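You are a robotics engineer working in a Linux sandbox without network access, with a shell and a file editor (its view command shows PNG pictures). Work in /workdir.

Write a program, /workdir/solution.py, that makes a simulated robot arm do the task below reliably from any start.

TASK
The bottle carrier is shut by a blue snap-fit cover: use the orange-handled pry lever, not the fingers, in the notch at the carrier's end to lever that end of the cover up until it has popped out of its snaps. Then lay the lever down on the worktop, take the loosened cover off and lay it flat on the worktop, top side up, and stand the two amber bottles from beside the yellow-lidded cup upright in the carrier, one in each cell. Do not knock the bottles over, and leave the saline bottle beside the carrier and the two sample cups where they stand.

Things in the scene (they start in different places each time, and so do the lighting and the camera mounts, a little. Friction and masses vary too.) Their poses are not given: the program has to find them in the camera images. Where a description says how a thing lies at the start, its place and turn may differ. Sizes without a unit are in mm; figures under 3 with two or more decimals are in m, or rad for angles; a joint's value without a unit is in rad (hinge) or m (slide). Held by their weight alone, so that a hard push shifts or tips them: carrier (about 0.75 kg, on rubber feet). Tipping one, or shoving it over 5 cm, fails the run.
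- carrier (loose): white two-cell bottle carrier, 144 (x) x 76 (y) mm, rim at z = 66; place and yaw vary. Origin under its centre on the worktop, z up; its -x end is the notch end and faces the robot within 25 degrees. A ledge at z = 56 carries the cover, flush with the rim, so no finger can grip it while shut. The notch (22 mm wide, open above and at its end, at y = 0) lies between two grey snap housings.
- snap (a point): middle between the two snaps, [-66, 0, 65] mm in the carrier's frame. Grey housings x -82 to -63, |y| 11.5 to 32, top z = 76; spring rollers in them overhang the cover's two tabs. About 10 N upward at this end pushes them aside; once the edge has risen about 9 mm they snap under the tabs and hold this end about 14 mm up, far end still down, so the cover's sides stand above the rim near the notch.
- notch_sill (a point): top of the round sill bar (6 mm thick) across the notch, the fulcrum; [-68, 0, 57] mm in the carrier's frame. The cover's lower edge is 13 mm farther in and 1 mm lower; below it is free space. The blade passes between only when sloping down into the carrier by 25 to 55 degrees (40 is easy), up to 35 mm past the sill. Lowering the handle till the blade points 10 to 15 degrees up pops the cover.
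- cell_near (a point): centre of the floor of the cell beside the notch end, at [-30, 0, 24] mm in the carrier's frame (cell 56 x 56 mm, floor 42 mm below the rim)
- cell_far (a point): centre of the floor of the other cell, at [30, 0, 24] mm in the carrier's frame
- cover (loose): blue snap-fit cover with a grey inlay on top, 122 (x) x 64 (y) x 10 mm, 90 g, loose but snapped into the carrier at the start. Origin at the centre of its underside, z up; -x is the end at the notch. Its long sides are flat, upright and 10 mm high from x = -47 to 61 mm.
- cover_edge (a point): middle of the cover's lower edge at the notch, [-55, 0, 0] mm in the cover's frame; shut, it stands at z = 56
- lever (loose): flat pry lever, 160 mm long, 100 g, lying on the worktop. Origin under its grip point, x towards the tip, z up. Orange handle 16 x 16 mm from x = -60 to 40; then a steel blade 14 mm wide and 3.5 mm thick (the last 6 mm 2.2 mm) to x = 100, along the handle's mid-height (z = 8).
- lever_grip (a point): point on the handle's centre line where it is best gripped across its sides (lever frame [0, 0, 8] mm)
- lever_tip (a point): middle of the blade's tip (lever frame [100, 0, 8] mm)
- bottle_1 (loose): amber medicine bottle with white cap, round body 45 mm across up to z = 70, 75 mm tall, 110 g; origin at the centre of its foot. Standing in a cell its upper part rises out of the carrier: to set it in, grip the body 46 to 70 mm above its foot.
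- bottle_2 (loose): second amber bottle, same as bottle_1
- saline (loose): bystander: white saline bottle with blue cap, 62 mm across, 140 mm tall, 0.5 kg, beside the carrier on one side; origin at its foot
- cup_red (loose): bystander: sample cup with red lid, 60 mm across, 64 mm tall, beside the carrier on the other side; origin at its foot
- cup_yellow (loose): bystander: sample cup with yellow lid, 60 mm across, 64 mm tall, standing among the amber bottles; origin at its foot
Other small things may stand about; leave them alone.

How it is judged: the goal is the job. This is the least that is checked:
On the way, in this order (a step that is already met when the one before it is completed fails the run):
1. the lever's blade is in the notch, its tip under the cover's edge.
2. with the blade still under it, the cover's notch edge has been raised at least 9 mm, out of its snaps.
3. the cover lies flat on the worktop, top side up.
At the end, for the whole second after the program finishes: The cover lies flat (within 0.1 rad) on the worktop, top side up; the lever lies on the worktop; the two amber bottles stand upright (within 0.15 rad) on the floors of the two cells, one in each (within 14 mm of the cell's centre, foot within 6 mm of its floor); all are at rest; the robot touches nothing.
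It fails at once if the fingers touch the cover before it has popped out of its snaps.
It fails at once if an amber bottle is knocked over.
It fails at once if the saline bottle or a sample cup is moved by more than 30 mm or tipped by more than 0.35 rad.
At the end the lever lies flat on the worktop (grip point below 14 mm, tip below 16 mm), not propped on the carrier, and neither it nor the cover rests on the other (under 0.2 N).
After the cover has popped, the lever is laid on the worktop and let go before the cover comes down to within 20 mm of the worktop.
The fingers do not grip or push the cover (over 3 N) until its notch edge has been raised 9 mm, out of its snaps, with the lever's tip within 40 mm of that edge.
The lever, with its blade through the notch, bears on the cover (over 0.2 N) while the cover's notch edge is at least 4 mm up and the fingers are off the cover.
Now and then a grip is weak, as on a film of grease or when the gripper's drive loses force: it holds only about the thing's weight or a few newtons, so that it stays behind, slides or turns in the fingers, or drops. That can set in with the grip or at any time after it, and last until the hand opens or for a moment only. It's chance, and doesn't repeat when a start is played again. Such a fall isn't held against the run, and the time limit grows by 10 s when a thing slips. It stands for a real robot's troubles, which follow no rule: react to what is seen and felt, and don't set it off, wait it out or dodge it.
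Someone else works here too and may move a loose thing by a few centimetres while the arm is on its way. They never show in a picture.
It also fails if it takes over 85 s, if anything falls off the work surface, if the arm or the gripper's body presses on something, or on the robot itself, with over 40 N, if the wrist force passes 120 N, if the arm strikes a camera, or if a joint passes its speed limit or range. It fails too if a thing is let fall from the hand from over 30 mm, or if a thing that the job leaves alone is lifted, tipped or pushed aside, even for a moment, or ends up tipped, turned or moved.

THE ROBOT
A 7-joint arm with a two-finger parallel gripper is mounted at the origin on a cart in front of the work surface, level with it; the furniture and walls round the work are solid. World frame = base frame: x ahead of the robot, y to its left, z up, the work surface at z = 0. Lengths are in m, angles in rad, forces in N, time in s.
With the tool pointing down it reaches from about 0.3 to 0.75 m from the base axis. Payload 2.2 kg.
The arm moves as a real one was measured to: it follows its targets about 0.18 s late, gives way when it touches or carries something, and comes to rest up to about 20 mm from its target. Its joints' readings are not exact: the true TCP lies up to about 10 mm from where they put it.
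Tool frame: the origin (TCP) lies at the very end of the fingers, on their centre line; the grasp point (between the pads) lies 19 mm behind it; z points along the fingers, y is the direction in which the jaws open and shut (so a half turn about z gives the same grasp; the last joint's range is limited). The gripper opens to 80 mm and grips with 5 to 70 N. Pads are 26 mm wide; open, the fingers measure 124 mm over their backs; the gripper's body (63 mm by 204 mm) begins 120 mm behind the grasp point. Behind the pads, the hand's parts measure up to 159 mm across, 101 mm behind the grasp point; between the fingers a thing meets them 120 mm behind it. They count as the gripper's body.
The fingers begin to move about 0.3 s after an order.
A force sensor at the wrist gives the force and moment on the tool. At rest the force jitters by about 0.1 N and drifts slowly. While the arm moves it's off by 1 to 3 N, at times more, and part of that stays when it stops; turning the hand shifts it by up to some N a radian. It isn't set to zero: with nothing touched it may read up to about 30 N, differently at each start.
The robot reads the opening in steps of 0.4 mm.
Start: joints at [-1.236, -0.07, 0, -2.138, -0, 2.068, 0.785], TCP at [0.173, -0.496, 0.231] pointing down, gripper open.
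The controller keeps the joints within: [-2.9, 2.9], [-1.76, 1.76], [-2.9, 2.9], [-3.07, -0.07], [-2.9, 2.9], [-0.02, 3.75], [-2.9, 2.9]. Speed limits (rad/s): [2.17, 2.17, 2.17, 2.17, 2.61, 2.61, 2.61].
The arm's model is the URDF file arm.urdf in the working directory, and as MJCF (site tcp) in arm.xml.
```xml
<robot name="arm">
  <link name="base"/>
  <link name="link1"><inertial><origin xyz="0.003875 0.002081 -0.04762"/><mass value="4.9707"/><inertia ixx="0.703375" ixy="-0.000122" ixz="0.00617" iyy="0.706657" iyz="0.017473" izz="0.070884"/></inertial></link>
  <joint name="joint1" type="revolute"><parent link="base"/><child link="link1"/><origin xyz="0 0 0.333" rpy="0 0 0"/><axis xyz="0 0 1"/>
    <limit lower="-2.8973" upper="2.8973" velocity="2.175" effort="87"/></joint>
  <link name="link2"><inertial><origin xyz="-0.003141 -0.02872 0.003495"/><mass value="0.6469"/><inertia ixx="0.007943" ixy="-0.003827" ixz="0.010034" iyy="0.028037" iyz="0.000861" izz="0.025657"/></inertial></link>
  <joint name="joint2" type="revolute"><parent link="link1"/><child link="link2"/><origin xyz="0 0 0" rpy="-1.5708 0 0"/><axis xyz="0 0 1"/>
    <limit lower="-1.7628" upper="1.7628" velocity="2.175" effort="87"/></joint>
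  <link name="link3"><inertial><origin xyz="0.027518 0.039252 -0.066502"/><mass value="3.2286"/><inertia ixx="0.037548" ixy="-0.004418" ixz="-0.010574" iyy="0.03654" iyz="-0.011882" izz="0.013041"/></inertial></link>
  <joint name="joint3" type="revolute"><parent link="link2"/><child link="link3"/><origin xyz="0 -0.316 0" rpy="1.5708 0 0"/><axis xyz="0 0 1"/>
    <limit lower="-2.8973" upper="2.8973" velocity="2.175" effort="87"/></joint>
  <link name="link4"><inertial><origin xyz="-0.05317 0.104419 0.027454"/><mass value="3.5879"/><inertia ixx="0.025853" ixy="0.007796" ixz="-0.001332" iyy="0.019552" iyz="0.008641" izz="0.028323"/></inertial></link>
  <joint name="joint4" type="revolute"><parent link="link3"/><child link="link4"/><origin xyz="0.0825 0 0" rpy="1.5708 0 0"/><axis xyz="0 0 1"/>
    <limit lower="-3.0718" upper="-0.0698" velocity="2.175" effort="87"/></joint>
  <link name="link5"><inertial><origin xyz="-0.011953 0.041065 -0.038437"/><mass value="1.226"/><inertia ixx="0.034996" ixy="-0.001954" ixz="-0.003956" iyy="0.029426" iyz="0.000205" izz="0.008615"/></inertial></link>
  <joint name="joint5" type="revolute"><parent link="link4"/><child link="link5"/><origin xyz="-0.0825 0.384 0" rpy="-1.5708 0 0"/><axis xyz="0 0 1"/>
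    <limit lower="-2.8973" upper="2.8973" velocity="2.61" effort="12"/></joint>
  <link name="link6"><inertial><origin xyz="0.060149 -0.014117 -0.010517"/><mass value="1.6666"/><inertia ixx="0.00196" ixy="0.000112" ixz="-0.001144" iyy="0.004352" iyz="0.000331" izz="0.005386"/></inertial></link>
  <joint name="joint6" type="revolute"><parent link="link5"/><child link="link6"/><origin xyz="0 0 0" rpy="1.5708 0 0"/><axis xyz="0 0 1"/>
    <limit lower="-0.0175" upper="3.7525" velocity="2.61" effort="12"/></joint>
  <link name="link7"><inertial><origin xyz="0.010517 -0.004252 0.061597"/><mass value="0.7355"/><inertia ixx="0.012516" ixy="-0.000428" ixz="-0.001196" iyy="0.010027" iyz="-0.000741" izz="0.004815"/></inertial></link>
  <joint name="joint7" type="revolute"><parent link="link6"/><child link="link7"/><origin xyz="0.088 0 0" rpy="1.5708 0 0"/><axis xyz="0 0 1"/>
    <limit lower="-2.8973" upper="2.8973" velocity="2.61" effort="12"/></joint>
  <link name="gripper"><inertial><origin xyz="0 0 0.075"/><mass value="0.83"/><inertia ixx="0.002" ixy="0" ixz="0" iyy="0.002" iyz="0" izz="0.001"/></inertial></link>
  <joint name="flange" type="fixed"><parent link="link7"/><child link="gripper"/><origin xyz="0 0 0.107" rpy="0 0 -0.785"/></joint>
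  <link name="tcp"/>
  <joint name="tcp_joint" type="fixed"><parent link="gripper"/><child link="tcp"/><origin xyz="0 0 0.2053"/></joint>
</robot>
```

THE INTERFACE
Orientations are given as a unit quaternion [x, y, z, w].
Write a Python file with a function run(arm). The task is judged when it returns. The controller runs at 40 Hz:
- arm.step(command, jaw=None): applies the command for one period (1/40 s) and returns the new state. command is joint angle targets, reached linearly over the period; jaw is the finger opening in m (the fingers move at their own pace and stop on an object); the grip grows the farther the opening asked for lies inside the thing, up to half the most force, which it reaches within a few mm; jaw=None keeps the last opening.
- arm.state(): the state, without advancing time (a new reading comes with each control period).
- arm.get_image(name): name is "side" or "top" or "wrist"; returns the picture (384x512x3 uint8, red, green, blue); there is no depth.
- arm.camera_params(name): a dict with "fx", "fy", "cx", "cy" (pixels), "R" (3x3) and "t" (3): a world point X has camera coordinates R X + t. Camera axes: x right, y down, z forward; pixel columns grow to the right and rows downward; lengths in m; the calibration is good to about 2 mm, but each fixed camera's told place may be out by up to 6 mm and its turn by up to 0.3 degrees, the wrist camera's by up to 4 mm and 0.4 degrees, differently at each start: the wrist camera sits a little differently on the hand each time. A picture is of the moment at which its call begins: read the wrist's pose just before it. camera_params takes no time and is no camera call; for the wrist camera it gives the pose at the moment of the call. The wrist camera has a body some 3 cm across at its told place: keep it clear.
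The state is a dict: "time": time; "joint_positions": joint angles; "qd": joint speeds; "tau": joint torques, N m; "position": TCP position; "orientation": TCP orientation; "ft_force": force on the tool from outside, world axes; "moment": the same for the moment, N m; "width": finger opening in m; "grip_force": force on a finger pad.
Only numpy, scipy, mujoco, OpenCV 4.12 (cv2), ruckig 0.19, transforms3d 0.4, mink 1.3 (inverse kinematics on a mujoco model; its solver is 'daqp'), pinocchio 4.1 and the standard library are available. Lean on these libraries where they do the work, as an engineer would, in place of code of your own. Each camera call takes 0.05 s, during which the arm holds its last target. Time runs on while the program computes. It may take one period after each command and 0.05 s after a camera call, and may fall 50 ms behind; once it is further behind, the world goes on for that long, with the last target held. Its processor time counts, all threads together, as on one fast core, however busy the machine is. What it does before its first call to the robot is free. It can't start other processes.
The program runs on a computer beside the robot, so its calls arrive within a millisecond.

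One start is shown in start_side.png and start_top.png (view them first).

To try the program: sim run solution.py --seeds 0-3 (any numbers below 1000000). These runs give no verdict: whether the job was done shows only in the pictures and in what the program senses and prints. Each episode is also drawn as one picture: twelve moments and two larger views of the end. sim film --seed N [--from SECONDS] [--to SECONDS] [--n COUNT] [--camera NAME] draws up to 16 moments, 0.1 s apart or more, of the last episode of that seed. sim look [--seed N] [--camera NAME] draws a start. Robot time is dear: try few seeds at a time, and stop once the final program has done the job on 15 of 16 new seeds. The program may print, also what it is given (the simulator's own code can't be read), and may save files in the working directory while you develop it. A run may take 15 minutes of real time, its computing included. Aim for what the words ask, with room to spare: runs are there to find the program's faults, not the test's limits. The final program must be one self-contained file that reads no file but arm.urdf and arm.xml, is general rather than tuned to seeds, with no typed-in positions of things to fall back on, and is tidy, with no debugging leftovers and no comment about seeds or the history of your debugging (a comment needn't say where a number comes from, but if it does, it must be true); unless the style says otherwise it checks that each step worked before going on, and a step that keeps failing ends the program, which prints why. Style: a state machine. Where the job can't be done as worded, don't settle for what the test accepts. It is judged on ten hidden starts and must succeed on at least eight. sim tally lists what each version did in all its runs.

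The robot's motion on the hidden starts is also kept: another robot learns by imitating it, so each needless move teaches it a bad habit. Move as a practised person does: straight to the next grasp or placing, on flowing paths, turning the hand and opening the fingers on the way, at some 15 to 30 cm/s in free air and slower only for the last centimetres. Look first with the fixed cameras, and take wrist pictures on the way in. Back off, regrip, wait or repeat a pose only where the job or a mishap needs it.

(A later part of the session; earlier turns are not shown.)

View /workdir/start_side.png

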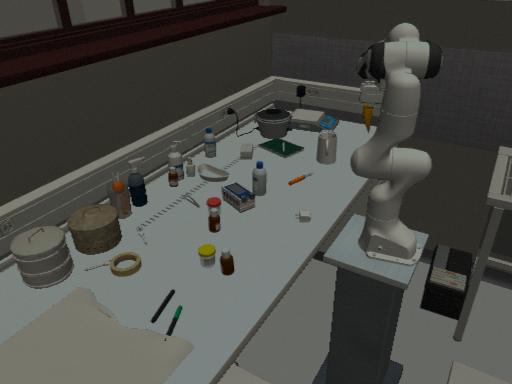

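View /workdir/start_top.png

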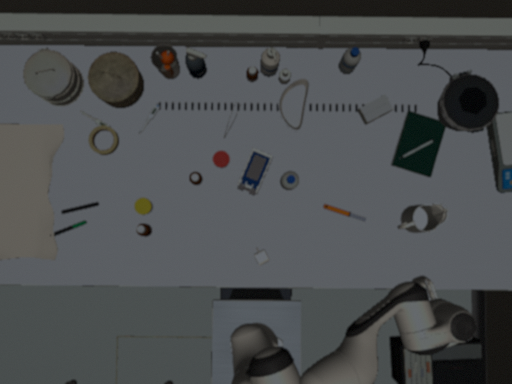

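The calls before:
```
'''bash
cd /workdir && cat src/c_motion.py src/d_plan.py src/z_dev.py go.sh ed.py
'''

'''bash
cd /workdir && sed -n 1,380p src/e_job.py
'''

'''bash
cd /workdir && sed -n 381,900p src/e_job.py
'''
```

```text
# ---------------------------------------------------------------- motion

FAST, APPROACH, MEDIUM, SLOW = 0.27, 0.18, 0.14, 0.05   # m/s


class Servo:
    """Makes the compliant arm follow waypoints on a smooth path.

    A guide point runs along the waypoints at their speeds, and a moving average rounds its
    corners. The joint targets lead the result by what the arm's damping, inertia and friction
    take away, and feedback removes the rest.
    """

    # The arm's joint and Cartesian impedance, friction and dead time, fitted to its response.
    JOINT_K = np.diag([40.0, 30, 50, 25, 35, 25, 10])
    JOINT_D = np.diag([4.0, 6, 5, 5, 3, 2, 1])
    HAND_K = np.diag([400.0, 400, 400, 15, 15, 15])
    HAND_D = np.diag([37.0, 37, 37, 2, 2, 2])
    FRICTION = np.array([0.45, 1.1, 0.7, 1.0, 0.45, 0.6, 0.5])
    JOINT_SPEED = np.array([1.1, 1.1, 1.1, 1.1, 1.4, 1.4, 1.7])
    GAIN_P, GAIN_I = 0.6, 3.5
    WINDOW = np.hanning(20)[1:-1] / np.hanning(20).sum()

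    def __init__(self, arm):
        self.arm = arm
        self.model = mujoco.MjModel.from_xml_path("arm.xml")
        self.data = mujoco.MjData(self.model)
        self.ik, self.guide_ik = mink.Configuration(self.model), mink.Configuration(self.model)
        self.hand_task = mink.FrameTask("tcp", "site", position_cost=1.0, orientation_cost=0.3)
        self.elbow_task = mink.PostureTask(self.model, cost=np.eye(7)[2] * 0.03, gain=0.2)
        self.calm_task = mink.DampingTask(self.model, cost=0.015)
        self.limits = [mink.ConfigurationLimit(self.model, min_distance_from_limits=0.04)]
        self.state = arm.state()
        q = self.state["joint_positions"]
        self.ik.update(q)
        self.guide_ik.update(q)
        self.guide = np.append(coords(self.hand), q[2])
        self.trail = deque([self.guide] * len(self.WINDOW), maxlen=len(self.WINDOW))
        self.joint_refs = deque([q] * 5, maxlen=5)
        self.path = []
        self.withheld = 0       # the guide waits when only this many waypoints are left
        self.integral = np.zeros(7)
        self.forces = deque([self.state["ft_force"]], maxlen=12)
        self.force_zero = self.state["ft_force"]
        self.grip_forces = deque([0.0], maxlen=2)
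        self.jaw = None

    @property
    def time(self):
        return self.state["time"]

    @property
    def width(self):
        return self.state["width"]

    @property
    def hand(self):
        """The measured hand frame: origin at the TCP, z from the fingertips to the wrist."""
        T = np.eye(4)
        T[:3, :3] = Rotation.from_quat(self.state["orientation"]).as_matrix()
        T[:3, 3] = self.state["position"]
        return T @ HAND_DOWN

    @property
    def force(self):
        """Smoothed force on the hand since tare()."""
        return np.mean(list(self.forces)[-4:], axis=0) - self.force_zero

    @property
    def grip_force(self):
        return max(self.grip_forces)

    def tare(self):
        self.force_zero = np.mean(self.forces, axis=0)

    @property
    def arrived(self):
        return not self.path and norm(self.trail[3] - self.guide) < 1e-4

    def follow(self, path):
        """Replace the waypoints, a list of (hand pose, speed)."""
        self.path = [(np.array(pose, float), speed) for pose, speed in path]
        self.withheld = 0

    def brake(self, keep=0.3):
        """Drop the waypoints and all but the share `keep` of the way left to come to rest."""
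        pose = self.WINDOW @ np.array(self.trail)
        self.trail.extend([pose + keep * (earlier - pose) for earlier in self.trail])
        self.guide, self.path = self.trail[-1], []
        self._solve(self.guide_ik, self.guide, 4)

    def stop_on_contact(self):
        """Stop, and take the target back to where the hand is."""
        self.brake(0.0)
        self.guide = np.concatenate([self.state["position"], self.guide[3:]])
        self.trail.extend([self.guide] * (len(self.trail) // 3))

    def _solve(self, configuration, pose, iterations):
        self.hand_task.set_target(mink.SE3.from_matrix(frame(*pose[:6]) @ HAND_DOWN))
        self.elbow_task.set_target(np.eye(7)[2] * pose[6])
        tasks = [self.hand_task, self.elbow_task, self.calm_task]
        for _ in range(iterations):
            step = mink.solve_ik(configuration, tasks, 1.0, "daqp", limits=self.limits)
            configuration.integrate_inplace(step, 1.0)

    def reachable(self, T):
        """The hand pose for frame T, with the elbow swung out if the last joint needs it."""
        pose = np.append(coords(T), 0.0)
        last_joint = wrap(np.pi / 4 + azimuth(pose) - pose[3])
        pose[3] = np.pi / 4 + azimuth(pose) - last_joint
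        excess = abs(last_joint) - 2.75
        if excess > 0:
            pose[6] = -np.sign(last_joint) * min(1.1, excess / np.interp(norm(pose[:2]), (0.45, 0.55), (0.35, 0.5)))
        return pose

    def _ahead(self, time):
        """The guide's pose `time` later, and how many waypoints it has passed by then."""
        pose, passed = self.guide, 0
        for goal, speed in self.path[:len(self.path) - self.withheld]:
            step = goal - pose
            needed = max(norm(step[:3]) / speed, abs(step[3]) / 2.0, abs(step[6]) / 0.7,
                         norm(step[4:6]) / min(0.8, 11 * speed))
            if needed > time:
                return pose + step * time / needed, passed
            pose, passed, time = goal, passed + 1, time - needed
        return pose, passed

    def _advance(self):
        """Move the guide on by one period, or by less if a joint would have to turn too fast."""
        q = self.guide_ik.q
        self._solve(self.guide_ik, self._ahead(DT)[0], 2)
        share = 1 / max(1, np.max(abs(self.guide_ik.q - q) / (self.JOINT_SPEED * DT)))
        self.guide_ik.update(q + share * (self.guide_ik.q - q))
        self.guide, passed = self._ahead(share * DT)
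        del self.path[:passed]
        self.trail.append(self.guide)
        self._solve(self.ik, self.WINDOW @ np.array(self.trail), 2)
        last = self.joint_refs[-1]
        self.joint_refs.append(last + np.clip(self.ik.q - last, *np.outer((-1.1, 1.1), self.JOINT_SPEED * DT)))

    def step(self, lead=0.0):
        """One control period; the target is put `lead` seconds further ahead."""
        self._advance()
        refs = np.array(self.joint_refs)
        q, qd = refs[3], (refs[4] - refs[2]) / (2 * DT)
        qdd = (refs[4] - 2 * refs[3] + refs[2]) / DT**2
        error = refs[0] - (refs[1] - refs[0]) / 2 - self.state["joint_positions"]
        gain = self.GAIN_I / (1 + (norm(qd) / 0.6) ** 2)
        self.integral = np.clip(self.integral + gain * DT * error, -0.06, 0.06)

        self.data.qpos[:] = q
        mujoco.mj_forward(self.model, self.data)
        J, torque = np.zeros((6, 7)), np.zeros(7)
        mujoco.mj_jacBody(self.model, self.data, J[:3], J[3:], self.model.body("gripper").id)
        mujoco.mj_mulM(self.model, self.data, torque, np.clip(qdd, -6, 6))
        torque += (self.JOINT_D + J.T @ self.HAND_D @ J) @ qd
        torque += 0.8 * self.FRICTION * np.tanh((qd + 3.0 * error) / 0.015)
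        target = q + lead * qd + self.GAIN_P * error + self.integral
        target += np.linalg.solve(self.JOINT_K + J.T @ self.HAND_K @ J, torque)
        self.state = self.arm.step(np.clip(target, *self.model.jnt_range.T), self.jaw)
        self.forces.append(self.state["ft_force"])
        self.grip_forces.append(self.state["grip_force"])

    def picture(self, camera):
        """Take a picture without breaking the motion; returns (image, calibration, hand)."""
        self.step(lead=DT)
        hand, calibration = self.hand, self.arm.camera_params(camera)
        image = self.arm.get_image(camera)
        self._advance()
        self._advance()
        self.state = self.arm.state()
        return image, calibration, hand


# ---------------------------------------------------------------- keeping clear

def cylinders(rows):
    """Upright cylinders (x, y, radius, top) in a thing's frame, from mm."""
    return np.array(rows, float) * MM


@dataclass(eq=False)
class Thing:
    name: str
    frame: np.ndarray
    body: np.ndarray        # cylinders that enclose it
    width: float = 0.0      # between the fingers
    opening: float = 0.0    # of the fingers, to come down round it
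    sighted: bool = False   # whether its frame comes from the wrist camera

    def seen(self, T):
        self.frame, self.sighted = T, True

    def obstacle(self):
        tops = transform(self.frame, self.body[:, [0, 1, 3]])
        doubt = 0.0 if self.sighted else 0.006
        return np.column_stack([tops[:, :2], self.body[:, 2] + doubt, tops[:, 2]])

    def underside(self):
        return np.array([(x + dx, y + dy, 0) for x, y, radius, _ in self.body
                         for dx, dy, _ in ring(radius / MM, 0, 6)])


CARRIER_BODY = cylinders([(x, y, 24, 76 if x < -50 else 66) for x in (-62, -24, 14, 52) for y in (-18, 18)])
COVER_BODY = cylinders([(x, y, 21, 10) for x in (-45, -15, 15, 45) for y in (-16, 16)])
LEVER_BODY = cylinders([(x, 0, 11, 16) for x in np.linspace(-52, 92, 9)])
BOTTLE_BODY = cylinders([(0, 0, 23, 72), (0, 0, 15, 92)])
SALINE_BODY = cylinders([(0, 0, 32, 135), (0, 0, 16, 160)])
CUP_BODY = cylinders([(0, 0, 31, 64)])


def hand_points(width):
    """Points on the outside of the fingers, the gripper's body and the camera."""
    y = width / MM / 2
    half = [(x, y + out, z) for x in (-13, 13) for out, z in ((1, 0), (11, 22), (19, 45), (24, 75))]
    half += [(x, out, z) for x in (-32, 32) for out, z in ((20, 120), (50, 120), (80, 120), (102, 139))]
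    half += [(0, 80, 120), (0, 102, 139), (65, 15, 168), (95, 15, 168)]
    return np.vstack([half, np.array(half) * (1, -1, 1)]) * MM


def near(obstacles, points, margin):
    low, high = points.min(axis=0) - margin, points.max(axis=0) + margin
    centre, radius = obstacles[:, :2], obstacles[:, 2:3]
    return obstacles[((centre + radius > low[:2]) & (centre - radius < high[:2])).all(axis=1)]


def side_gaps(points, obstacles):
    return np.hypot(points[:, :1] - obstacles[:, 0], points[:, 1:2] - obstacles[:, 1]) - obstacles[:, 2]


def clearance(points, obstacles, enough=0.04):
    """Distance between the points and the obstacles, up to `enough`."""
    obstacles = near(obstacles, points, enough)
    return np.maximum(side_gaps(points, obstacles), points[:, 2:] - obstacles[:, 3]).min(initial=enough)


def route(start, goal, points, obstacles, beside=0.016, above=0.022):
    """The shortest and lowest of a few arcs over or round the obstacles, for `points` that move with the hand."""
    s = np.linspace(0, 1, int(np.clip(norm(goal[:2] - start[:2]) / 0.025, 9, 19)))
    line = start + s[:, None] * (goal - start)
    offsets = np.array([transform(frame(0, 0, 0, *pose[3:6]), points) for pose in line])
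    lowest = line[:, 2].min() + offsets[..., 2].min()
    obstacles = obstacles[obstacles[:, 3] + above > lowest]
    sideways = np.array([start[1] - goal[1], goal[0] - start[0]])
    options = []
    for bend in (0, 0.15, -0.15, 0.3, -0.3):
        poses = line.copy()
        poses[:, :2] += bend * np.sin(np.pi * s)[:, None] * sideways
        reach = np.linalg.norm(poses[:, :2], axis=1)
        if bend and not 0.33 < reach[1:-1].min() <= reach[1:-1].max() < 0.72:
            continue
        for pose, offset in zip(poses, offsets):
            placed = offset + pose[:3]
            close = near(obstacles, placed, beside)
            below = np.where(side_gaps(placed, close) < beside, close[:, 3] + above - offset[:, 2:], 0)
            pose[2] = below.max(initial=pose[2])
        z = poses[:, 2].copy()
        for i in range(len(s)):     # stretch the height profile taut
            for j in range(i + 2, len(s)):
                poses[i:j, 2] = np.maximum(poses[i:j, 2], np.interp(s[i:j], s[[i, j]], z[[i, j]]))
        poses = np.vstack([start, poses, goal])
        length = np.linalg.norm(np.diff(poses[:, :3], axis=0), axis=1).sum()
        options.append((length + 0.7 * (poses[:, 2].max() - max(start[2], goal[2])), poses[1:]))
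        if options[0][0] < 1.1 * norm(goal[:3] - start[:3]) + 0.02:
            break
    return min(options, key=lambda option: option[0])[1]


def free_spot(thing, held, obstacles, hand, onward):
    """A clear place to stand a held thing, on the way from the hand pose to the point `onward`."""
    cell, corner = 0.005, np.array([0.15, -0.7])
    free = np.ones((140, 280), np.uint8)
    for row, column, radius in np.round((obstacles[:, :3] - (*corner, 0)) / cell).astype(int).tolist():
        cv2.circle(free, (column, row), radius, 0, -1)
    room = cv2.distanceTransform(free, cv2.DIST_L2, 3) * cell
    grid = np.mgrid[0.3:0.7:0.012, -0.5:0.5:0.012].reshape(2, -1).T
    grid = grid[abs(np.linalg.norm(grid, axis=1) - 0.535) < 0.165]
    options = []
    for turn in (0, 0.3, -0.3, 0.6, -0.6, 1.0, -1.0):
        yaw = hand[3] + coords(held)[3] + turn
        footprint = transform(frame(yaw=yaw), thing.underside())[:, :2] + grid[:, None]
        gap = sample(room, ((footprint - corner) / cell)[..., ::-1]).min(axis=1)
        cost = (np.linalg.norm(grid - hand[:2], axis=1) + np.linalg.norm(grid - onward[:2], axis=1)
                + 0.15 * abs(turn) + 6 * np.maximum(0, 0.04 - gap))
        options.append(np.column_stack([cost, grid, np.full(len(grid), yaw)])[gap > 0.02])
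    options = np.vstack(options)
    for _, x, y, yaw in options[options[:, 0].argsort()]:
        spot = frame(x, y, 0, yaw)
        if clearance(transform(spot @ inv(held), hand_points(thing.opening)), obstacles) > 0.022:
            return spot
    return None




import pickle as _pk, traceback as _tb
_L=[]; _S=[]; _P=[]; _A=[None]
def log(*a): _L.append((_A[0].t,)+a)
class _Rec:
    def __init__(s,arm): s.a=arm; s.t=0
    def state(s): st=s.a.state(); s.t=st['time']; return st
    def step(s,c,jaw=None):
        st=s.a.step(c,jaw); s.t=st['time']; sv=_J[0].servo; _S.append((np.array(c),jaw,st,sv.WINDOW@np.array(sv.trail))); return st
    def camera_params(s,n): return s.a.camera_params(n)
    def get_image(s,n):
        st=s.a.state(); p=s.a.camera_params(n); im=s.a.get_image(n); _P.append((n,im,p,st)); return im
_J=[None]
def run(arm):
    _A[0]=_Rec(arm); key='%.4f'%arm.state()['ft_force'][0]; _J[0]=Job(_A[0])
    try: _J[0].run()
    except Exception: print(_tb.format_exc())
    _pk.dump((_L,_S,[(n,cv2.imencode('.jpg',im,[cv2.IMWRITE_JPEG_QUALITY,98,cv2.IMWRITE_JPEG_SAMPLING_FACTOR,cv2.IMWRITE_JPEG_SAMPLING_FACTOR_444])[1],p,st) for n,im,p,st in _P],_J[0].mount),open('data/run_%s.pkl'%key,'wb')); print('KEY',key)
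#!/bin/bash
cat src/[a-e]_*.py src/z_dev.py > dev.py
sim run dev.py --seeds $1 > run.log; grep -v KEY run.log
python - <<'P'
import re,os
for s,f in re.findall(r'seed (\d+):(?:(?!\nseed).)*?KEY (\S+)',open('run.log').read(),re.S): os.rename(f'data/run_{f}.pkl',f'data/r{s}.pkl')
P
class F:
    def __init__(s,n): s.n='src/'+n+'.py'; s.s=open(s.n).read()
    def sub(s,a,b):
        assert s.s.count(a)>=1,a
        s.s=s.s.replace(a,b)
    def between(s,a,b,new):
        i=s.s.index(a); j=s.s.index(b,i+1); s.s=s.s[:i]+new+s.s[j:]
    def save(s): open(s.n,'w').write(s.s)
```

```text
# ---------------------------------------------------------------- the job

SILL_AXIS = frame(-0.068, 0, 0.054)
CELLS = (frame(0.03, 0, 0.024), frame(-0.03, 0, 0.024))
LEVER_GRIP = frame(0.012, 0, 0.004)     # the hand in the lever's frame
BOTTLE_GRIP = frame(z=0.051)
ENTRY_SLOPE = np.radians(42)
WEAK_GRIP = 15.0                        # N on a pad; a good grip gives 35
MAX_TRIES = 4


class Mishap(Exception):
    """A step did not work; `then` is the state that deals with it."""

    def __init__(self, why, then=None):
        super().__init__(why)
        self.then = then


class GiveUp(Exception):
    """The job cannot go on."""


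def raised(pose, height):
    return pose + np.eye(7)[2] * height


def cruising_speed(pose, goal):
    return float(np.interp(norm(pose[:3] - goal[:3]), (0.01, 0.06), (APPROACH, FAST)))


def level(T):
    return frame(*coords(T)[:4])


def tilt(T):
    return np.arccos(min(1.0, T[2, 2]))


def apart(A, B):
    """Horizontal distance between two frames."""
    return norm(A[:2, 3] - B[:2, 3])


class Job:
    """The state machine. Each state is a method that returns the next state or raises Mishap."""

    def __init__(self, arm):
        self.servo = Servo(arm)
        self.mount = np.eye(4)      # where the wrist camera sees the hand, in the hand's frame
        self.map_aligned = False
        self.seen_at = -np.inf      # when the goal of the present move was last seen
        self.holding = None         # the thing in the hand
        self.held = self.gripped = None     # its frame in the hand: now, and when it was gripped
        self.picked_at = None       # the hand pose at which it was gripped
        self.grip_marks = None      # where its ends showed in the wrist picture then
        self.slid = False
        self.lost = None            # the thing to be found again
        self.blade_depth, self.last_slope = 0.026, np.radians(-14)
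        self.levered = self.popped = self.lever_laid = self.cover_laid = False
        self.seated = {}            # bottle: its cell

    def run(self):
        state, failures = self.survey, Counter()
        try:
            while state:
                log('state', state.__name__)
                try:
                    state = state()
                except Mishap as mishap:
                    step = state.__name__
                    print(f"{self.servo.time:.1f} s, {step}: {mishap}")
                    failures[step] += 1
                    if failures[step] > MAX_TRIES:
                        raise GiveUp(f"{step} keeps failing ({mishap})")
                    state = mishap.then or state
            print(f"Done after {self.servo.time:.1f} s.")
        except GiveUp as reason:
            print(f"Stopped: {reason}.")

    def next_task(self):
        if not (self.popped and self.lever_laid):
            return self.take_lever
        if not self.cover_laid:
            return self.take_cover
        return self.take_bottle if len(self.seated) < len(CELLS) else self.finish

    # ------------------------------------------------------------ seeing

    def fixed_view(self, camera):
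        return View(*self.servo.picture(camera))

    def wrist_view(self):
        view = View(*self.servo.picture("wrist"))
        view.extrinsic = view.extrinsic @ view.hand @ self.mount @ inv(view.hand)
        for side in (-1, 1):
            view.hide(finger_outline(self.servo.width, side), view.hand)
        if self.holding:
            self.see_held(view)
        self.align_map(view)
        return view

    def align_map(self, view):
        """Shift all that only the fixed cameras have seen, so that the nearest cup matches the picture."""
        colour, cup = min(self.cups.items(), key=lambda item: apart(item[1].frame, view.hand))
        if apart(cup.frame, view.hand) > 0.2:
            return
        T, score = search(view, LIDS[colour], cup.frame, 0.035)[0]
        if score > 0.8 and self.map_aligned and apart(T, cup.frame) > 0.017:
            cup.frame = T       # the cup itself has been moved
        elif score > 0.8:
            shift = T @ inv(cup.frame)
            for thing in self.things:
                thing.frame = thing.frame if thing.sighted else shift @ thing.frame
            self.clutter[:, :2] += shift[:2, 3]
            self.map_aligned = True

    def calibrate_wrist_camera(self):
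        view = View(*self.servo.picture("wrist"))
        seen, share = fit(view, fingertip_edges(self.servo.width), view.hand,
                          (0.004, 0.004, 0.004, 0, 0, 0), (10, 5, 2, 2))
        if share < 0.7:
            raise Mishap("the wrist camera does not show the fingertips")
        self.mount = inv(view.hand) @ seen

    def see_held(self, view):
        """Notice if the held thing has moved in the hand since its first picture, and mask it."""
        if self.holding in self.bottles:
            view.hide(BOTTLE_OUTLINE, view.hand @ self.held)
            return
        edges = (LEVER if self.holding is self.lever else COVER).edges
        marks = np.array(HANDLE_ENDS if self.holding is self.lever else INLAY_ENDS)
        pads = transform(inv(self.held), (0, 0, 0.005))
        if self.grip_marks is None:
            T = fit(view, edges, view.hand @ self.held, (0.002, 0.001, 0.001, 0.02, 0.005, 0), pivot=pads)[0]
            self.held = self.gripped = inv(view.hand) @ T
        offsets, found = edge_offsets(view, marks, view.hand @ self.gripped, 5)[2:4]
        if self.grip_marks is None:
            self.grip_marks = np.where(found, offsets, np.nan)
        moved = ~np.isnan(self.grip_marks) & ~(found & (abs(offsets - self.grip_marks) < 2.5))
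        self.slid = moved.mean() > 0.4
        if not self.slid:
            self.held = self.gripped
        elif not self.prying:
            guesses = (view.hand @ frame(pitch=turn) @ self.gripped for turn in (0, 0.2, -0.2, 0.45, -0.45, 0.8))
            T, share = max((fit(view, edges, guess, (0.005, 0.001, 0.003, 0.03, 0.2, 0), pivot=pads)
                            for guess in guesses), key=lambda result: result[1])
            if share > 0.7:
                self.held = inv(view.hand) @ T
        log('held', self.slid, float(np.nanmax(abs(offsets - self.grip_marks))), coords(self.held))
        if self.holding is self.lever:
            view.hide(patch((-60, 102), (-9, 9), 10), view.hand @ self.held)

    @property
    def prying(self):
        """Whether the held lever is through the notch, where the carrier hides and loads its blade."""
        notch = self.holding is self.lever and self.blade_in_notch(self.servo.hand @ self.held)
        return bool(notch) and notch[1] > 0.009

    def see_lever(self, view):
        overhead = apart(view.hand, self.lever.frame) < 0.1
        T, share = locate(view, LEVER, self.lever.frame, (0.02, 0.02, 0.006 * overhead, 0.3, 0, 0))
        if share:
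            self.lever.seen(T)
        return share > 0

    def place_carrier(self, T):
        self.carrier.seen(T)
        for bottle, cell in self.seated.items():
            bottle.frame = T @ cell

    def place_cover_on_carrier(self, T):
        self.cover.seen(T)
        self.place_carrier(level(T @ COVER_HINGE) @ inv(COVER_SEAT @ COVER_HINGE))

    @property
    def edge_rise(self):
        return -self.cover.frame[2, 0] * COVER_SPAN

    def see_covered_carrier(self, view):
        """Find the carrier; once the lever has been at work, also see whether the cover has popped."""
        spread = (0.02, 0.02, 0.003, 0.1, 0, 0)
        T, share = locate(view, SHUT_CARRIER, self.carrier.frame, spread)
        if self.levered and share < 0.9:
            popped, popped_share = locate(view, POPPED_CARRIER, self.carrier.frame, spread)
            if popped_share > max(0.8, share + 0.08):
                T, share, self.popped = popped, popped_share, True
        if share:
            self.place_cover_on_carrier(T @ (COVER_POPPED if self.popped else COVER_SEAT))
        return share > 0

    def see_cover_rise(self, view):
        T, share = fit(view, COVER.edges, self.cover.frame, (0.003, 0.005, 0, 0.02, 0.1, 0),
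                       (10, 5, 2, 2), COVER_HINGE[:3, 3])
        log('rise', share, coords(T), -T[2, 0] * 116)
        if share > 0.6:
            self.place_cover_on_carrier(T)
        return share > 0.6

    def cover_rests_on_snaps(self):
        x, y, z, yaw, _, roll = coords(inv(self.carrier.frame) @ self.cover.frame @ COVER_HINGE)
        return abs(x - 0.061) < 0.005 and abs(y) < 0.004 and abs(z - 0.056) < 0.005 and abs(yaw) < 0.06

    def see_loose_cover(self, view):
        on_snaps = self.cover_rests_on_snaps()
        overhead = apart(view.hand, self.cover.frame) < 0.06
        T, share = locate(view, COVER, self.cover.frame, (0.02, 0.02, 0.004, 0.3, 0.03 * overhead, 0))
        if share and on_snaps:
            self.place_cover_on_carrier(T)
        elif share:
            self.cover.frame = T
        return share > 0

    def see_open_carrier(self, view):
        if apart(view.hand, self.carrier.frame) > 0.17:
            return False
        for bottle in self.seated:
            view.hide(BOTTLE_OUTLINE, bottle.frame)
        shape = carrier_shape(transform(inv(self.carrier.frame), view.eye))
        T, share = locate(view, shape, self.carrier.frame, (0.02, 0.02, 0.002, 0.1, 0, 0))
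        if share > 0.8:
            self.place_carrier(T)
        return share > 0.8

    def see_bottle(self, view, bottle, reach=0.052):
        for other in self.bottles:
            if other is not bottle and apart(other.frame, bottle.frame) < reach + 0.03:
                view = view.without(ring(20, 58), other.frame)
        T, score = search(view, bottle_shape(view.eye - bottle.frame[:3, 3]), bottle.frame, reach)[0]
        T, share = fit_bottle(view, T, 0.003)
        log('bottle', score, share, coords(T))
        found = score > 0.5 and share > 0.7 or score > 0.28 and share > 0.9
        if found:
            bottle.seen(T)
        return found

    def bottle_in_cell(self, view, cell):
        """Whether a bottle's shoulder and cap show where they belong in this cell."""
        T = self.carrier.frame @ cell
        score = search(view, bottle_shape(view.eye - T[:3, 3]), T, 0.009)[0][1]
        log('in cell', score)
        return score > 0.5

    def blade_in_notch(self, lever):
        """(slope, depth past the sill) if the lever's frame puts its blade in the notch."""
        T = inv(self.carrier.frame @ SILL_AXIS) @ lever
        along, across, above = transform(inv(T), (0, 0, 0))
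        if 0.06 < along < 0.094 and abs(across) < 0.009 and abs(above - 0.003) < 0.009 and T[0, 0] > 0.6:
            return coords(T)[4], 0.1 - along
        return None

    def lever_over_sill(self, slope, depth, gap=0.0):
        """The lever's frame with its tip `depth` past the sill and its blade `gap` off it."""
        return self.carrier.frame @ SILL_AXIS @ frame(pitch=slope) @ frame(depth - 0.1, 0, gap - 3.25 * MM)

    # ------------------------------------------------------------ moving

    def obstacles(self, *ignored):
        things = [t for t in self.things if t is not self.holding and t not in ignored]
        return np.vstack([self.clutter] + [t.obstacle() for t in things])

    def moving_points(self):
        points = hand_points(max(self.servo.width, self.servo.jaw or 0))
        if self.holding:
            points = np.vstack([points, transform(self.held, self.holding.underside())])
        return points

    def pose_for(self, T):
        """The hand pose that puts the held thing's frame at T."""
        return self.servo.reachable(T @ inv(self.held))

    def lift_off(self, height):
        return [(raised(self.servo.guide, height), MEDIUM)]

    def wait(self, condition, timeout):
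        end = self.servo.time + timeout
        while not condition() and self.servo.time < end:
            self.servo.step()
        return condition()

    def check_grip(self, needs_firm_grip):
        servo, thing = self.servo, self.holding
        if servo.width < thing.width - (0.006 if servo.grip_force < 1 else 0.0135):
            servo.brake()
            thing.frame, self.lost, self.holding = servo.hand @ self.held, thing, None
            raise Mishap(f"the {thing.name} slipped out", self.find_again)
        if needs_firm_grip and (servo.grip_force < WEAK_GRIP or self.slid) and needs_firm_grip():
            servo.brake(0.15 if self.just_lifted() else 0.5)
            raise Mishap(f"the grip on the {thing.name} is weak", self.put_down)

    def just_lifted(self):
        return norm(self.servo.state["position"] - self.picked_at[:3]) < 0.012

    def travel(self, ending, leaving=(), routed=True, look=None, guard=None, on_arrival=None,
               needs_firm_grip=None):
        """Move along `leaving`, over a clear route, then along the waypoints of ending().

        Wrist pictures go to look() on the way, and the waypoints follow what it finds. A routed
        move goes past its first ending waypoint only once look() has seen the goal.
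        Returns "arrived", "unseen", or "stopped" when guard() came true.
        """
        servo = self.servo

        def plan(first):
            nonlocal after_leaving
            start = first[-1][0] if first else servo.guide
            way = route(start, last[0][0], self.moving_points(), self.obstacles()) if routed else []
            servo.follow([*first, *((pose, cruising_speed(pose, last[0][0])) for pose in way[:-1]), *last])
            after_leaving = len(servo.path) - len(first)
            return last[0][0]

        last, after_leaving = ending(), 0
        planned_for = plan(leaving)
        cleared, next_picture, blind = not (routed and look), servo.time + (0 if self.holding else 0.25), 0
        while not servo.arrived:
            cleared = cleared or len(servo.path) <= len(last) and servo.time - self.seen_at < 0.6
            servo.withheld = 0 if cleared else len(last) - 1
            if servo.path and servo.time >= next_picture and (look or self.holding):
                view = self.wrist_view()
                next_picture = servo.time + (0.17 if cleared or len(servo.path) > len(last) + 2 else 0.07)
                if look and look(view):
                    self.seen_at = servo.time
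                elif not cleared and len(servo.path) < len(last):
                    blind += 1
                    if blind > 4:
                        servo.follow([])
                        return "unseen"
                before, last = last, ending()
                reference = planned_for if len(servo.path) > len(last) else before[0][0]
                if routed and norm(last[0][0][:3] - reference[:3]) > 0.022:
                    planned_for = plan(leaving[len(leaving) - max(0, len(servo.path) - after_leaving):])
                else:
                    on_route = servo.path[:-len(last)]
                    shift = (last[0][0] - before[0][0]) / (len(on_route) + 1)
                    servo.follow([(pose + shift * (i + 1), speed) for i, (pose, speed) in enumerate(on_route)]
                                 + last[-max(1, len(servo.path)):])
            else:
                servo.step()
            if on_arrival and not servo.path:
                on_arrival()
            if self.holding:
                self.check_grip(needs_firm_grip)
            if guard and guard():
                servo.stop_on_contact()
                return "stopped"
            if norm(servo.force) > 25:
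                servo.stop_on_contact()
                raise Mishap("the hand ran into something", self.back_off)
        return "arrived"

    def pick(self, thing, grasp, hover, look):
        """Come down on the hand frame grasp() and close the fingers on the thing."""
        servo = self.servo
        offset = transform(inv(grasp()), servo.state["position"])
        regrip = (norm(offset[:2]) < 0.009 and offset[2] < hover and servo.width > thing.width
                  and tilt(inv(grasp()) @ servo.hand) < 0.7
                  and abs(servo.reachable(grasp())[3] - servo.guide[3]) < 0.25)

        def ending():
            pose = servo.reachable(grasp())
            above = [(raised(pose, hover), APPROACH), (raised(pose, 0.014), MEDIUM)]
            return ([] if regrip else above) + [(pose, SLOW * (2 if regrip else 1))]

        def close():
            servo.jaw = thing.width - 0.016

        def touching():
            if len(servo.path) > 1:
                servo.tare()
            return servo.force[2] > 7

        servo.jaw = thing.opening
        servo.tare()
        lift = 0.05 if servo.guide[2] > 0.04 else 0.025
        leaving = [] if regrip or servo.guide[2] > 0.09 else self.lift_off(lift)
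        outcome = self.travel(ending, leaving, not regrip, look, touching, close)
        if outcome == "stopped" and norm(transform(inv(grasp()), servo.state["position"])) < 0.005:
            outcome = "arrived"
            close()
        if outcome == "arrived":
```

```text
            self.wait(lambda: servo.grip_force > 20, 0.7)
        log('grip', outcome, servo.width, servo.grip_force, coords(inv(servo.hand) @ thing.frame))
        if outcome != "arrived" or not (servo.grip_force > 1 and -0.011 < servo.width - thing.width < 0.003):
            self.lost = thing
            why = {"arrived": "the fingers missed", "stopped": "the fingers bumped on the way to", "unseen": "cannot see"}
            raise Mishap(f"{why[outcome]} the {thing.name}", self.find_again)
        self.holding, self.picked_at, self.slid = thing, servo.guide, False
        self.held = inv(servo.hand) @ thing.frame
        self.held[1, 3] = 0.0
        if thing in self.bottles:
            self.held = frame(*self.held[:3, 3])
        self.gripped, self.grip_marks = self.held, None

    def lower(self, target, hover, leaving, slow_from=0.01, **options):
        """Lower the held thing towards the frame target() until it is felt to stand.

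        Returns the outcome of the move, and how high above the target the thing then is.
        """
        servo = self.servo

        def ending():
            pose = self.pose_for(target())
            return [(raised(pose, hover), APPROACH), (raised(pose, slow_from), MEDIUM), (raised(pose, -0.014), 0.033)]

        def height():
            return (servo.hand @ self.held)[2, 3] - target()[2, 3]

        def landed():
            if len(servo.path) > 2 or servo.path and height() > hover - 0.005:
                servo.tare()
            return servo.force[2] > (2.5 if len(servo.path) < 2 and height() < slow_from - 0.003 else 7)

        outcome = self.travel(ending, leaving, guard=landed, **options)
        log('landed', outcome, height(), servo.force)
        return outcome, height()

    def let_go(self):
        servo, thing = self.servo, self.holding
        thing.frame, self.holding = servo.hand @ self.held, None
        servo.jaw = thing.opening
        self.wait(lambda: servo.width > thing.width + 0.001, 1.0)
        return thing

    def lay_on_worktop(self, leaving, onward, slow_from=0.01, **options):
        """Set the held thing down on the clear spot that is least out of the way, and let go."""
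        start = leaving[-1][0] if leaving else self.servo.guide
        spot = free_spot(self.holding, self.held, self.obstacles(), start, start if onward is None else onward)
        if spot is None:
            raise GiveUp(f"there is no clear place for the {self.holding.name}")
        outcome, height = self.lower(lambda: spot, slow_from + 0.022, leaving, slow_from, **options)
        if height > 0.025:
            self.clutter = np.vstack([self.clutter, (*spot[:2, 3], 0.03, height)])
            raise Mishap(f"something is in the way of the {self.holding.name}", self.back_off)
        return self.let_go()

    def lies_flat(self, thing, shape):
        """Look whether a thing that was just let go lies flat on the worktop."""
        T, share = locate(self.wrist_view(), shape, level(thing.frame), (0.01, 0.01, 0.006, 0.1, 0.05, 0.02), 0.02)
        if share:
            thing.frame = T
        return share and T[2, 3] < 0.008 and tilt(T) < 0.09

    # ------------------------------------------------------------ states of the job

    def survey(self):
        """Find everything with the fixed cameras."""
        top, side = self.fixed_view("top"), self.fixed_view("side")
        self.calibrate_wrist_camera()
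        found = {"lever": spot_lever(top), "cover": spot_cover(top, 0.056, np.arange(-7, 8) * 0.1),
                 "saline bottle": spot_disc(top, "blue", 0.15, 28),
                 "red cup": spot_disc(top, "red", 0.062, 60), "yellow cup": spot_disc(top, "yellow", 0.062, 60)}
        bottles = spot_bottles(top)
        missing = [name for name, T in found.items() if T is None] + ["amber bottles"] * (len(bottles) < 2)
        if missing:
            raise Mishap("cannot find the " + ", ".join(missing))
        bottles.sort(key=lambda T: apart(T, found["yellow cup"]))
        self.lever = Thing("lever", found["lever"], LEVER_BODY, 0.016, 0.044)
        self.cover = Thing("cover", found["cover"], COVER_BODY, 0.064, 0.08)
        self.carrier = Thing("carrier", found["cover"] @ inv(COVER_SEAT), CARRIER_BODY)
        self.bottles = [Thing("bottle", T, BOTTLE_BODY, 0.045, 0.068) for T in bottles[:2]]
        self.cups = {colour: Thing("cup", found[f"{colour} cup"], CUP_BODY) for colour in LIDS}
        self.things = [self.lever, self.cover, self.carrier, *self.bottles, *self.cups.values(),
                       Thing("saline bottle", found["saline bottle"], SALINE_BODY)]
        self.clutter = map_clutter(top, side, np.vstack([thing.obstacle() for thing in self.things]))
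        return self.take_lever

    def take_lever(self):
        def grasp():
            T = self.lever.frame @ LEVER_GRIP
            backward = max(0, T[2, 0] - 0.1)    # the arm cannot lean the hand far back
            return T @ frame(z=0.01 * backward, pitch=backward)

        self.lever_laid = False
        self.pick(self.lever, grasp, 0.05, self.see_lever)
        if self.popped:
            return self.lay_lever
        return self.pry if self.prying else self.insert_blade

    def blade_path(self, *waypoints):
        """Waypoints from (slope, depth in mm, gap in mm, speed)."""
        return [(self.pose_for(self.lever_over_sill(slope, depth * MM, gap * MM)), speed)
                for slope, depth, gap, speed in waypoints]

    def insert_blade(self):
        """Drop the tip between sill and cover, then slide it in along the sill."""
        servo = self.servo
        under_handle = transform(self.carrier.frame, patch((-200, -185, -170), (-8, 8), 15))
        cramped = clearance(under_handle, self.clutter) < 0.008 or norm(self.carrier.frame[:2, 3]) < 0.52
        if cramped and not self.levered:    # a deeper blade pops the cover before the handle is so low
            self.blade_depth, self.last_slope = 0.031, np.radians(-8.5)

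        def ending():
            return self.blade_path((ENTRY_SLOPE - 0.08, -16, 38, APPROACH), (ENTRY_SLOPE, -3, 14, 0.09),
                                   (ENTRY_SLOPE, 1, 0.5, 0.035), (ENTRY_SLOPE, self.blade_depth / MM, 0.5, SLOW))

        def blocked():
            if len(servo.path) > 3:
                servo.tare()
            return norm(servo.force) > 8 or self.popped

        leaving = self.lift_off(0.03) if servo.guide[2] < 0.09 else []
        outcome = self.travel(ending, leaving, look=self.see_covered_carrier, guard=blocked,
                              needs_firm_grip=lambda: not self.prying)
        if self.popped:
            return self.lay_lever
        if outcome == "unseen":
            raise Mishap("cannot see the notch", self.find_carrier)
        notch = self.blade_in_notch(servo.hand @ self.held)
        log('notch', outcome, notch)
        if not notch or notch[1] < 0.02:
            raise Mishap("the blade did not go in", self.back_off)
        return self.pry

    def pry(self):
        """Lower the handle about the sill until the cover is seen to jump out of its snaps."""
        servo = self.servo
        slope, depth = self.blade_in_notch(servo.hand @ self.held) or (0, 0)
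        if depth < 0.02:
            raise Mishap("the blade is not far enough under the cover", self.back_off)
        slopes = np.arange(self.last_slope, max(slope - 0.03, self.last_slope + 0.01), 0.07)[::-1]
        depth = min(depth, self.blade_depth + 0.001) / MM
        self.levered = True

        def look(view):
            seen = self.see_cover_rise(view)
            self.popped = seen and self.edge_rise > 0.0115
            return seen

        def ending():
            return self.blade_path(*((slope, depth, 0, SLOW if slope > 0 else 0.025) for slope in slopes))

        servo.tare()
        self.travel(ending, routed=False, look=look, guard=lambda: self.popped or servo.force[2] > 11)
        if not self.popped:
            self.popped = self.see_cover_rise(self.wrist_view()) and self.edge_rise > 0.0098
        if self.popped:
            return self.lay_lever
        if self.slid or servo.grip_force < WEAK_GRIP:
            raise Mishap("the lever gave way in the fingers", self.put_down)
        self.last_slope -= np.radians(2.5)
        raise Mishap("the cover has not popped")

    def way_out_of_notch(self):
        notch = self.blade_in_notch(self.servo.hand @ self.held)
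        if not notch:
            return self.lift_off(0.03)
        slope = notch[0] / 2 if self.popped else max(notch[0], np.radians(30))
        turn = [] if self.popped else [(slope, notch[1] / MM, 0, SLOW)]
        return self.blade_path(*turn, (slope, 6, 1, 0.09), (max(slope, 0), -15, 5, MEDIUM),
                               (max(slope, 0), -40, 8 if self.popped else 20, MEDIUM))

    def lay_lever(self):
        self.lay_on_worktop(self.way_out_of_notch(), self.carrier.frame[:3, 3], needs_firm_grip=self.just_lifted)
        self.lever_laid = self.lies_flat(self.lever, LEVER)
        if not self.lever_laid:
            self.lost = self.lever
            raise Mishap("the lever does not lie flat", self.find_again)
        return self.next_task()

    def take_cover(self):
        def grasp():
            T = self.cover.frame @ frame(-0.022, 0, 0.003)
            if apart(T, self.carrier.frame) < 0.07:     # keep the fingertips just above the rim
                T = level(T)
                T[2, 3] = max(T[2, 3], self.carrier.frame[2, 3] + 0.0685)
            return T

        def look(view):
            seen = self.see_loose_cover(view)
            if seen and self.cover_rests_on_snaps() and self.edge_rise < 0.006:
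                self.popped = False
                self.servo.brake()
                raise Mishap("the cover is still in its snaps", self.take_lever)
            return seen

        self.pick(self.cover, grasp, 0.04, look)
        return self.lay_cover

    def lay_cover(self):
        onward = min((bottle.frame for bottle in self.bottles), key=lambda T: apart(T, self.carrier.frame))
        self.lay_on_worktop(self.lift_off(0.03), onward[:3, 3], needs_firm_grip=self.just_lifted)
        self.cover_laid = self.lies_flat(self.cover, COVER)
        if not self.cover_laid:
            self.lost = self.cover
            raise Mishap("the cover does not lie flat", self.find_again)
        return self.next_task()

    def best_bottle_grasp(self, bottles):
        """(bottle, hand yaw) with room for the fingers and little turning."""
        carrier_yaw, here = coords(self.carrier.frame)[3], self.servo.guide

        def merit(option):
            bottle, yaw = option
            grasp = frame(*bottle.frame[:3, 3], yaw) @ BOTTLE_GRIP
            gap = clearance(transform(grasp, hand_points(bottle.opening)), around[bottle], 0.028)
            turning = abs(yaw - carrier_yaw) + abs(yaw - here[3])
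            return gap - 0.003 * turning - 0.02 * norm(grasp[:2, 3] - here[:2])

        around = {bottle: near(self.obstacles(bottle), bottle.frame[None, :3, 3], 0.15) for bottle in bottles}
        yaws = [here[3], *(carrier_yaw + np.arange(-7, 11) * 0.2)]
        choice = max(((bottle, yaw) for bottle in bottles for yaw in yaws), key=merit)
        log('choice', choice[1], merit(choice))
        return choice

    def take_bottle(self):
        waiting = [bottle for bottle in self.bottles if bottle not in self.seated]
        bottle, yaw = self.best_bottle_grasp(waiting)
        chosen_for = [b.frame for b in waiting]

        def look(view):
            nonlocal yaw, chosen_for
            seen = {b: self.see_bottle(view, b) for b in waiting if b is bottle or apart(b.frame, bottle.frame) < 0.16}
            if max(apart(b.frame, T) for b, T in zip(waiting, chosen_for)) > 0.015:
                yaw, chosen_for = self.best_bottle_grasp([bottle])[1], [b.frame for b in waiting]
            return seen[bottle]

        self.pick(bottle, lambda: frame(*bottle.frame[:3, 3], yaw) @ BOTTLE_GRIP, 0.065, look)
        return self.seat_bottle

    def free_cell(self):
        return next(cell for cell in CELLS if all(cell is not taken for taken in self.seated.values()))

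    def seat_bottle(self):
        cell = self.free_cell()

        def target():
            return self.carrier.frame @ cell

        leaving = self.lift_off(0.04) if self.servo.guide[2] < 0.09 else []
        outcome, height = self.lower(target, 0.068, leaving, look=self.see_open_carrier,
                                     needs_firm_grip=lambda: apart(self.servo.hand, target()) > 0.07)
        if outcome == "unseen":
            raise Mishap("cannot see the cell", self.find_carrier)
        if height > 0.021:
            raise Mishap("the bottle did not go into its cell", self.back_off)
        bottle = self.let_go()
        if not self.bottle_in_cell(self.wrist_view(), cell):
            self.lost = bottle
            raise Mishap("the bottle does not stand in its cell", self.find_again)
        self.seated[bottle] = cell
        return self.next_task()

    def finish(self):
        leaving = self.lift_off(0.06)
        self.travel(lambda: leaving, routed=False)
        return None

    # ------------------------------------------------------------ states that deal with mishaps

    def carry_on(self):
        """The state that goes on with whatever is in the hand."""
        if self.holding is None:
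            return self.next_task()
        if self.holding is self.lever:
            return self.lay_lever if self.popped else self.insert_blade
        return self.lay_cover if self.holding is self.cover else self.seat_bottle

    def back_off(self):
        away = self.way_out_of_notch() if self.holding is self.lever else self.lift_off(0.035)
        self.servo.tare()
        self.travel(lambda: away, routed=False)
        return self.carry_on()

    def put_down(self):
        """The grip is weak: rest the thing on the nearest support and open the hand for a new grip."""
        servo = self.servo
        self.lost = self.holding
        if self.prying:
            self.let_go()
        elif norm(servo.guide[:2] - self.picked_at[:2]) < 0.012 and abs(servo.guide[3] - self.picked_at[3]) < 0.15:
            servo.tare()
            self.travel(lambda: [(self.picked_at, 1.5 * SLOW)], routed=False, guard=lambda: servo.force[2] > 4)
            self.let_go()
        else:
            at_notch = self.holding is self.lever and self.blade_in_notch(servo.hand @ self.held)
            self.lay_on_worktop(self.way_out_of_notch() if at_notch else [], None, 0.02)
        return self.find_again

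    def find_carrier(self):
        """Look at the carrier from straight above."""
        overhead = self.servo.reachable(self.carrier.frame @ frame(-0.04, 0, 0.2))
        self.travel(lambda: [(overhead, FAST)])
        view = self.wrist_view()
        if not (self.see_open_carrier(view) if self.cover_laid else self.see_covered_carrier(view)):
            raise Mishap("cannot find the carrier")
        return self.carry_on()

    def find_again(self):
        """Open the hand and look for the lost thing from here, from higher up, then with the top camera."""
        servo, thing = self.servo, self.lost
        servo.jaw = thing.opening
        self.wait(lambda: servo.width > thing.width + 0.012 and servo.arrived, 1.2)
        search_for = {self.lever: self.search_lever, self.cover: self.search_cover}.get(thing, self.search_bottle)
        if not search_for(self.wrist_view()):
            overhead = np.array([*thing.frame[:2, 3], 0.19, servo.guide[3], 0, 0, servo.guide[6]])
            self.travel(lambda: [(overhead, FAST)], self.lift_off(0.03) if servo.guide[2] < 0.09 else [])
            if not search_for(self.wrist_view()):
                return self.look_from_top
        self.seen_at = servo.time
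        return self.next_task()

    def look_from_top(self):
        """Swing the arm out of the top camera's way and find the lost thing there."""
        thing = self.lost
        bearing = azimuth(thing.frame[:2, 3])
        bearing += 0.8 if bearing < -0.1 else -0.8
        aside = self.servo.reachable(frame(0.42 * np.cos(bearing), 0.42 * np.sin(bearing), 0.24, bearing))
        self.travel(lambda: [(aside, FAST)])
        top = self.fixed_view("top")
        if thing is self.lever:
            T = spot_lever(top)
        elif thing is self.cover:
            T = spot_cover(top, 0, np.arange(-31, 32) * 0.1)
        else:
            strays = [T for T in spot_bottles(top) if all(apart(T, b.frame) > 0.03 for b in self.bottles if b is not thing)]
            T = min(strays, key=lambda T: apart(T, thing.frame), default=None)
        if T is None:
            raise GiveUp(f"the {thing.name} cannot be found in a pose from which it can be picked up")
        thing.frame = T
        raise Mishap(f"the {thing.name} was not where it was dropped", self.find_again)

    def search_around(self, view, thing, shape, tilt_spread):
        """Frame of a dropped thing that lies on the worktop, or else leans on or lies on something."""
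        x, y, _, yaw = coords(thing.frame)[:4]
        turns = np.arange(-15, 16) * 0.2
        best = locate(view, shape, frame(x, y, 0, yaw), (0.02, 0.02, 0.005, 0.3, 0, 0), 0.1, turns)
        for z in (0.008, 0.035, 0.064):
            if best[1] < 0.88:
                other = locate(view, shape, frame(x, y, z, yaw), (0.02, 0.02, 0.02, 0.3, *tilt_spread), 0.1, turns)
                best = other if other[1] > best[1] + 0.04 else best
        return best[0] if best[1] > 0.75 else None

    def search_lever(self, view):
        T = None
        if apart(self.lever.frame, self.carrier.frame) < 0.2:
            if self.levered and not self.popped:
                self.see_covered_carrier(view)
            guesses = (self.lever_over_sill(slope, self.blade_depth) for slope in np.radians((30, 16, 0, -18)))
            T, share = max((locate(view, LEVER, guess, (0.01, 0.005, 0.001, 0.1, 0.2, 0), 0, pivot=(0.075, 0, 0.006))
                            for guess in guesses), key=lambda result: result[1])
            T = T if share and self.blade_in_notch(T) else None
        T = self.search_around(view, self.lever, LEVER, (0.3, 0)) if T is None else T
        if T is not None:
            self.lever.frame = T
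            self.lever_laid = self.popped and T[2, 3] < 0.008 and tilt(T) < 0.06
        return T is not None

    def search_cover(self, view):
        on_snaps = self.carrier.frame @ COVER_POPPED
        T, share = locate(view, COVER, on_snaps, (0.01, 0.01, 0.004, 0.1, 0.03, 0), 0)
        T = T if share > 0.88 else self.search_around(view, self.cover, COVER, (0.3, 0.3))
        if T is not None:
            self.cover.frame = T
            self.cover_laid = T[2, 3] < 0.008 and tilt(T) < 0.07
        return T is not None

    def search_bottle(self, view):
        bottle, cell = self.lost, self.free_cell()
        if self.see_open_carrier(view.without(BOTTLE_OUTLINE, self.carrier.frame @ cell)):
            for cell in CELLS:
                if all(cell is not taken for taken in self.seated.values()) and self.bottle_in_cell(view, cell):
                    self.seated[bottle] = cell
                    self.place_carrier(self.carrier.frame)
                    return True
        bottle.frame = frame(*bottle.frame[:2, 3], self.carrier.frame[2, 3])
        return self.see_bottle(view, bottle, 0.09)


def run(arm):
    Job(arm).run()
```

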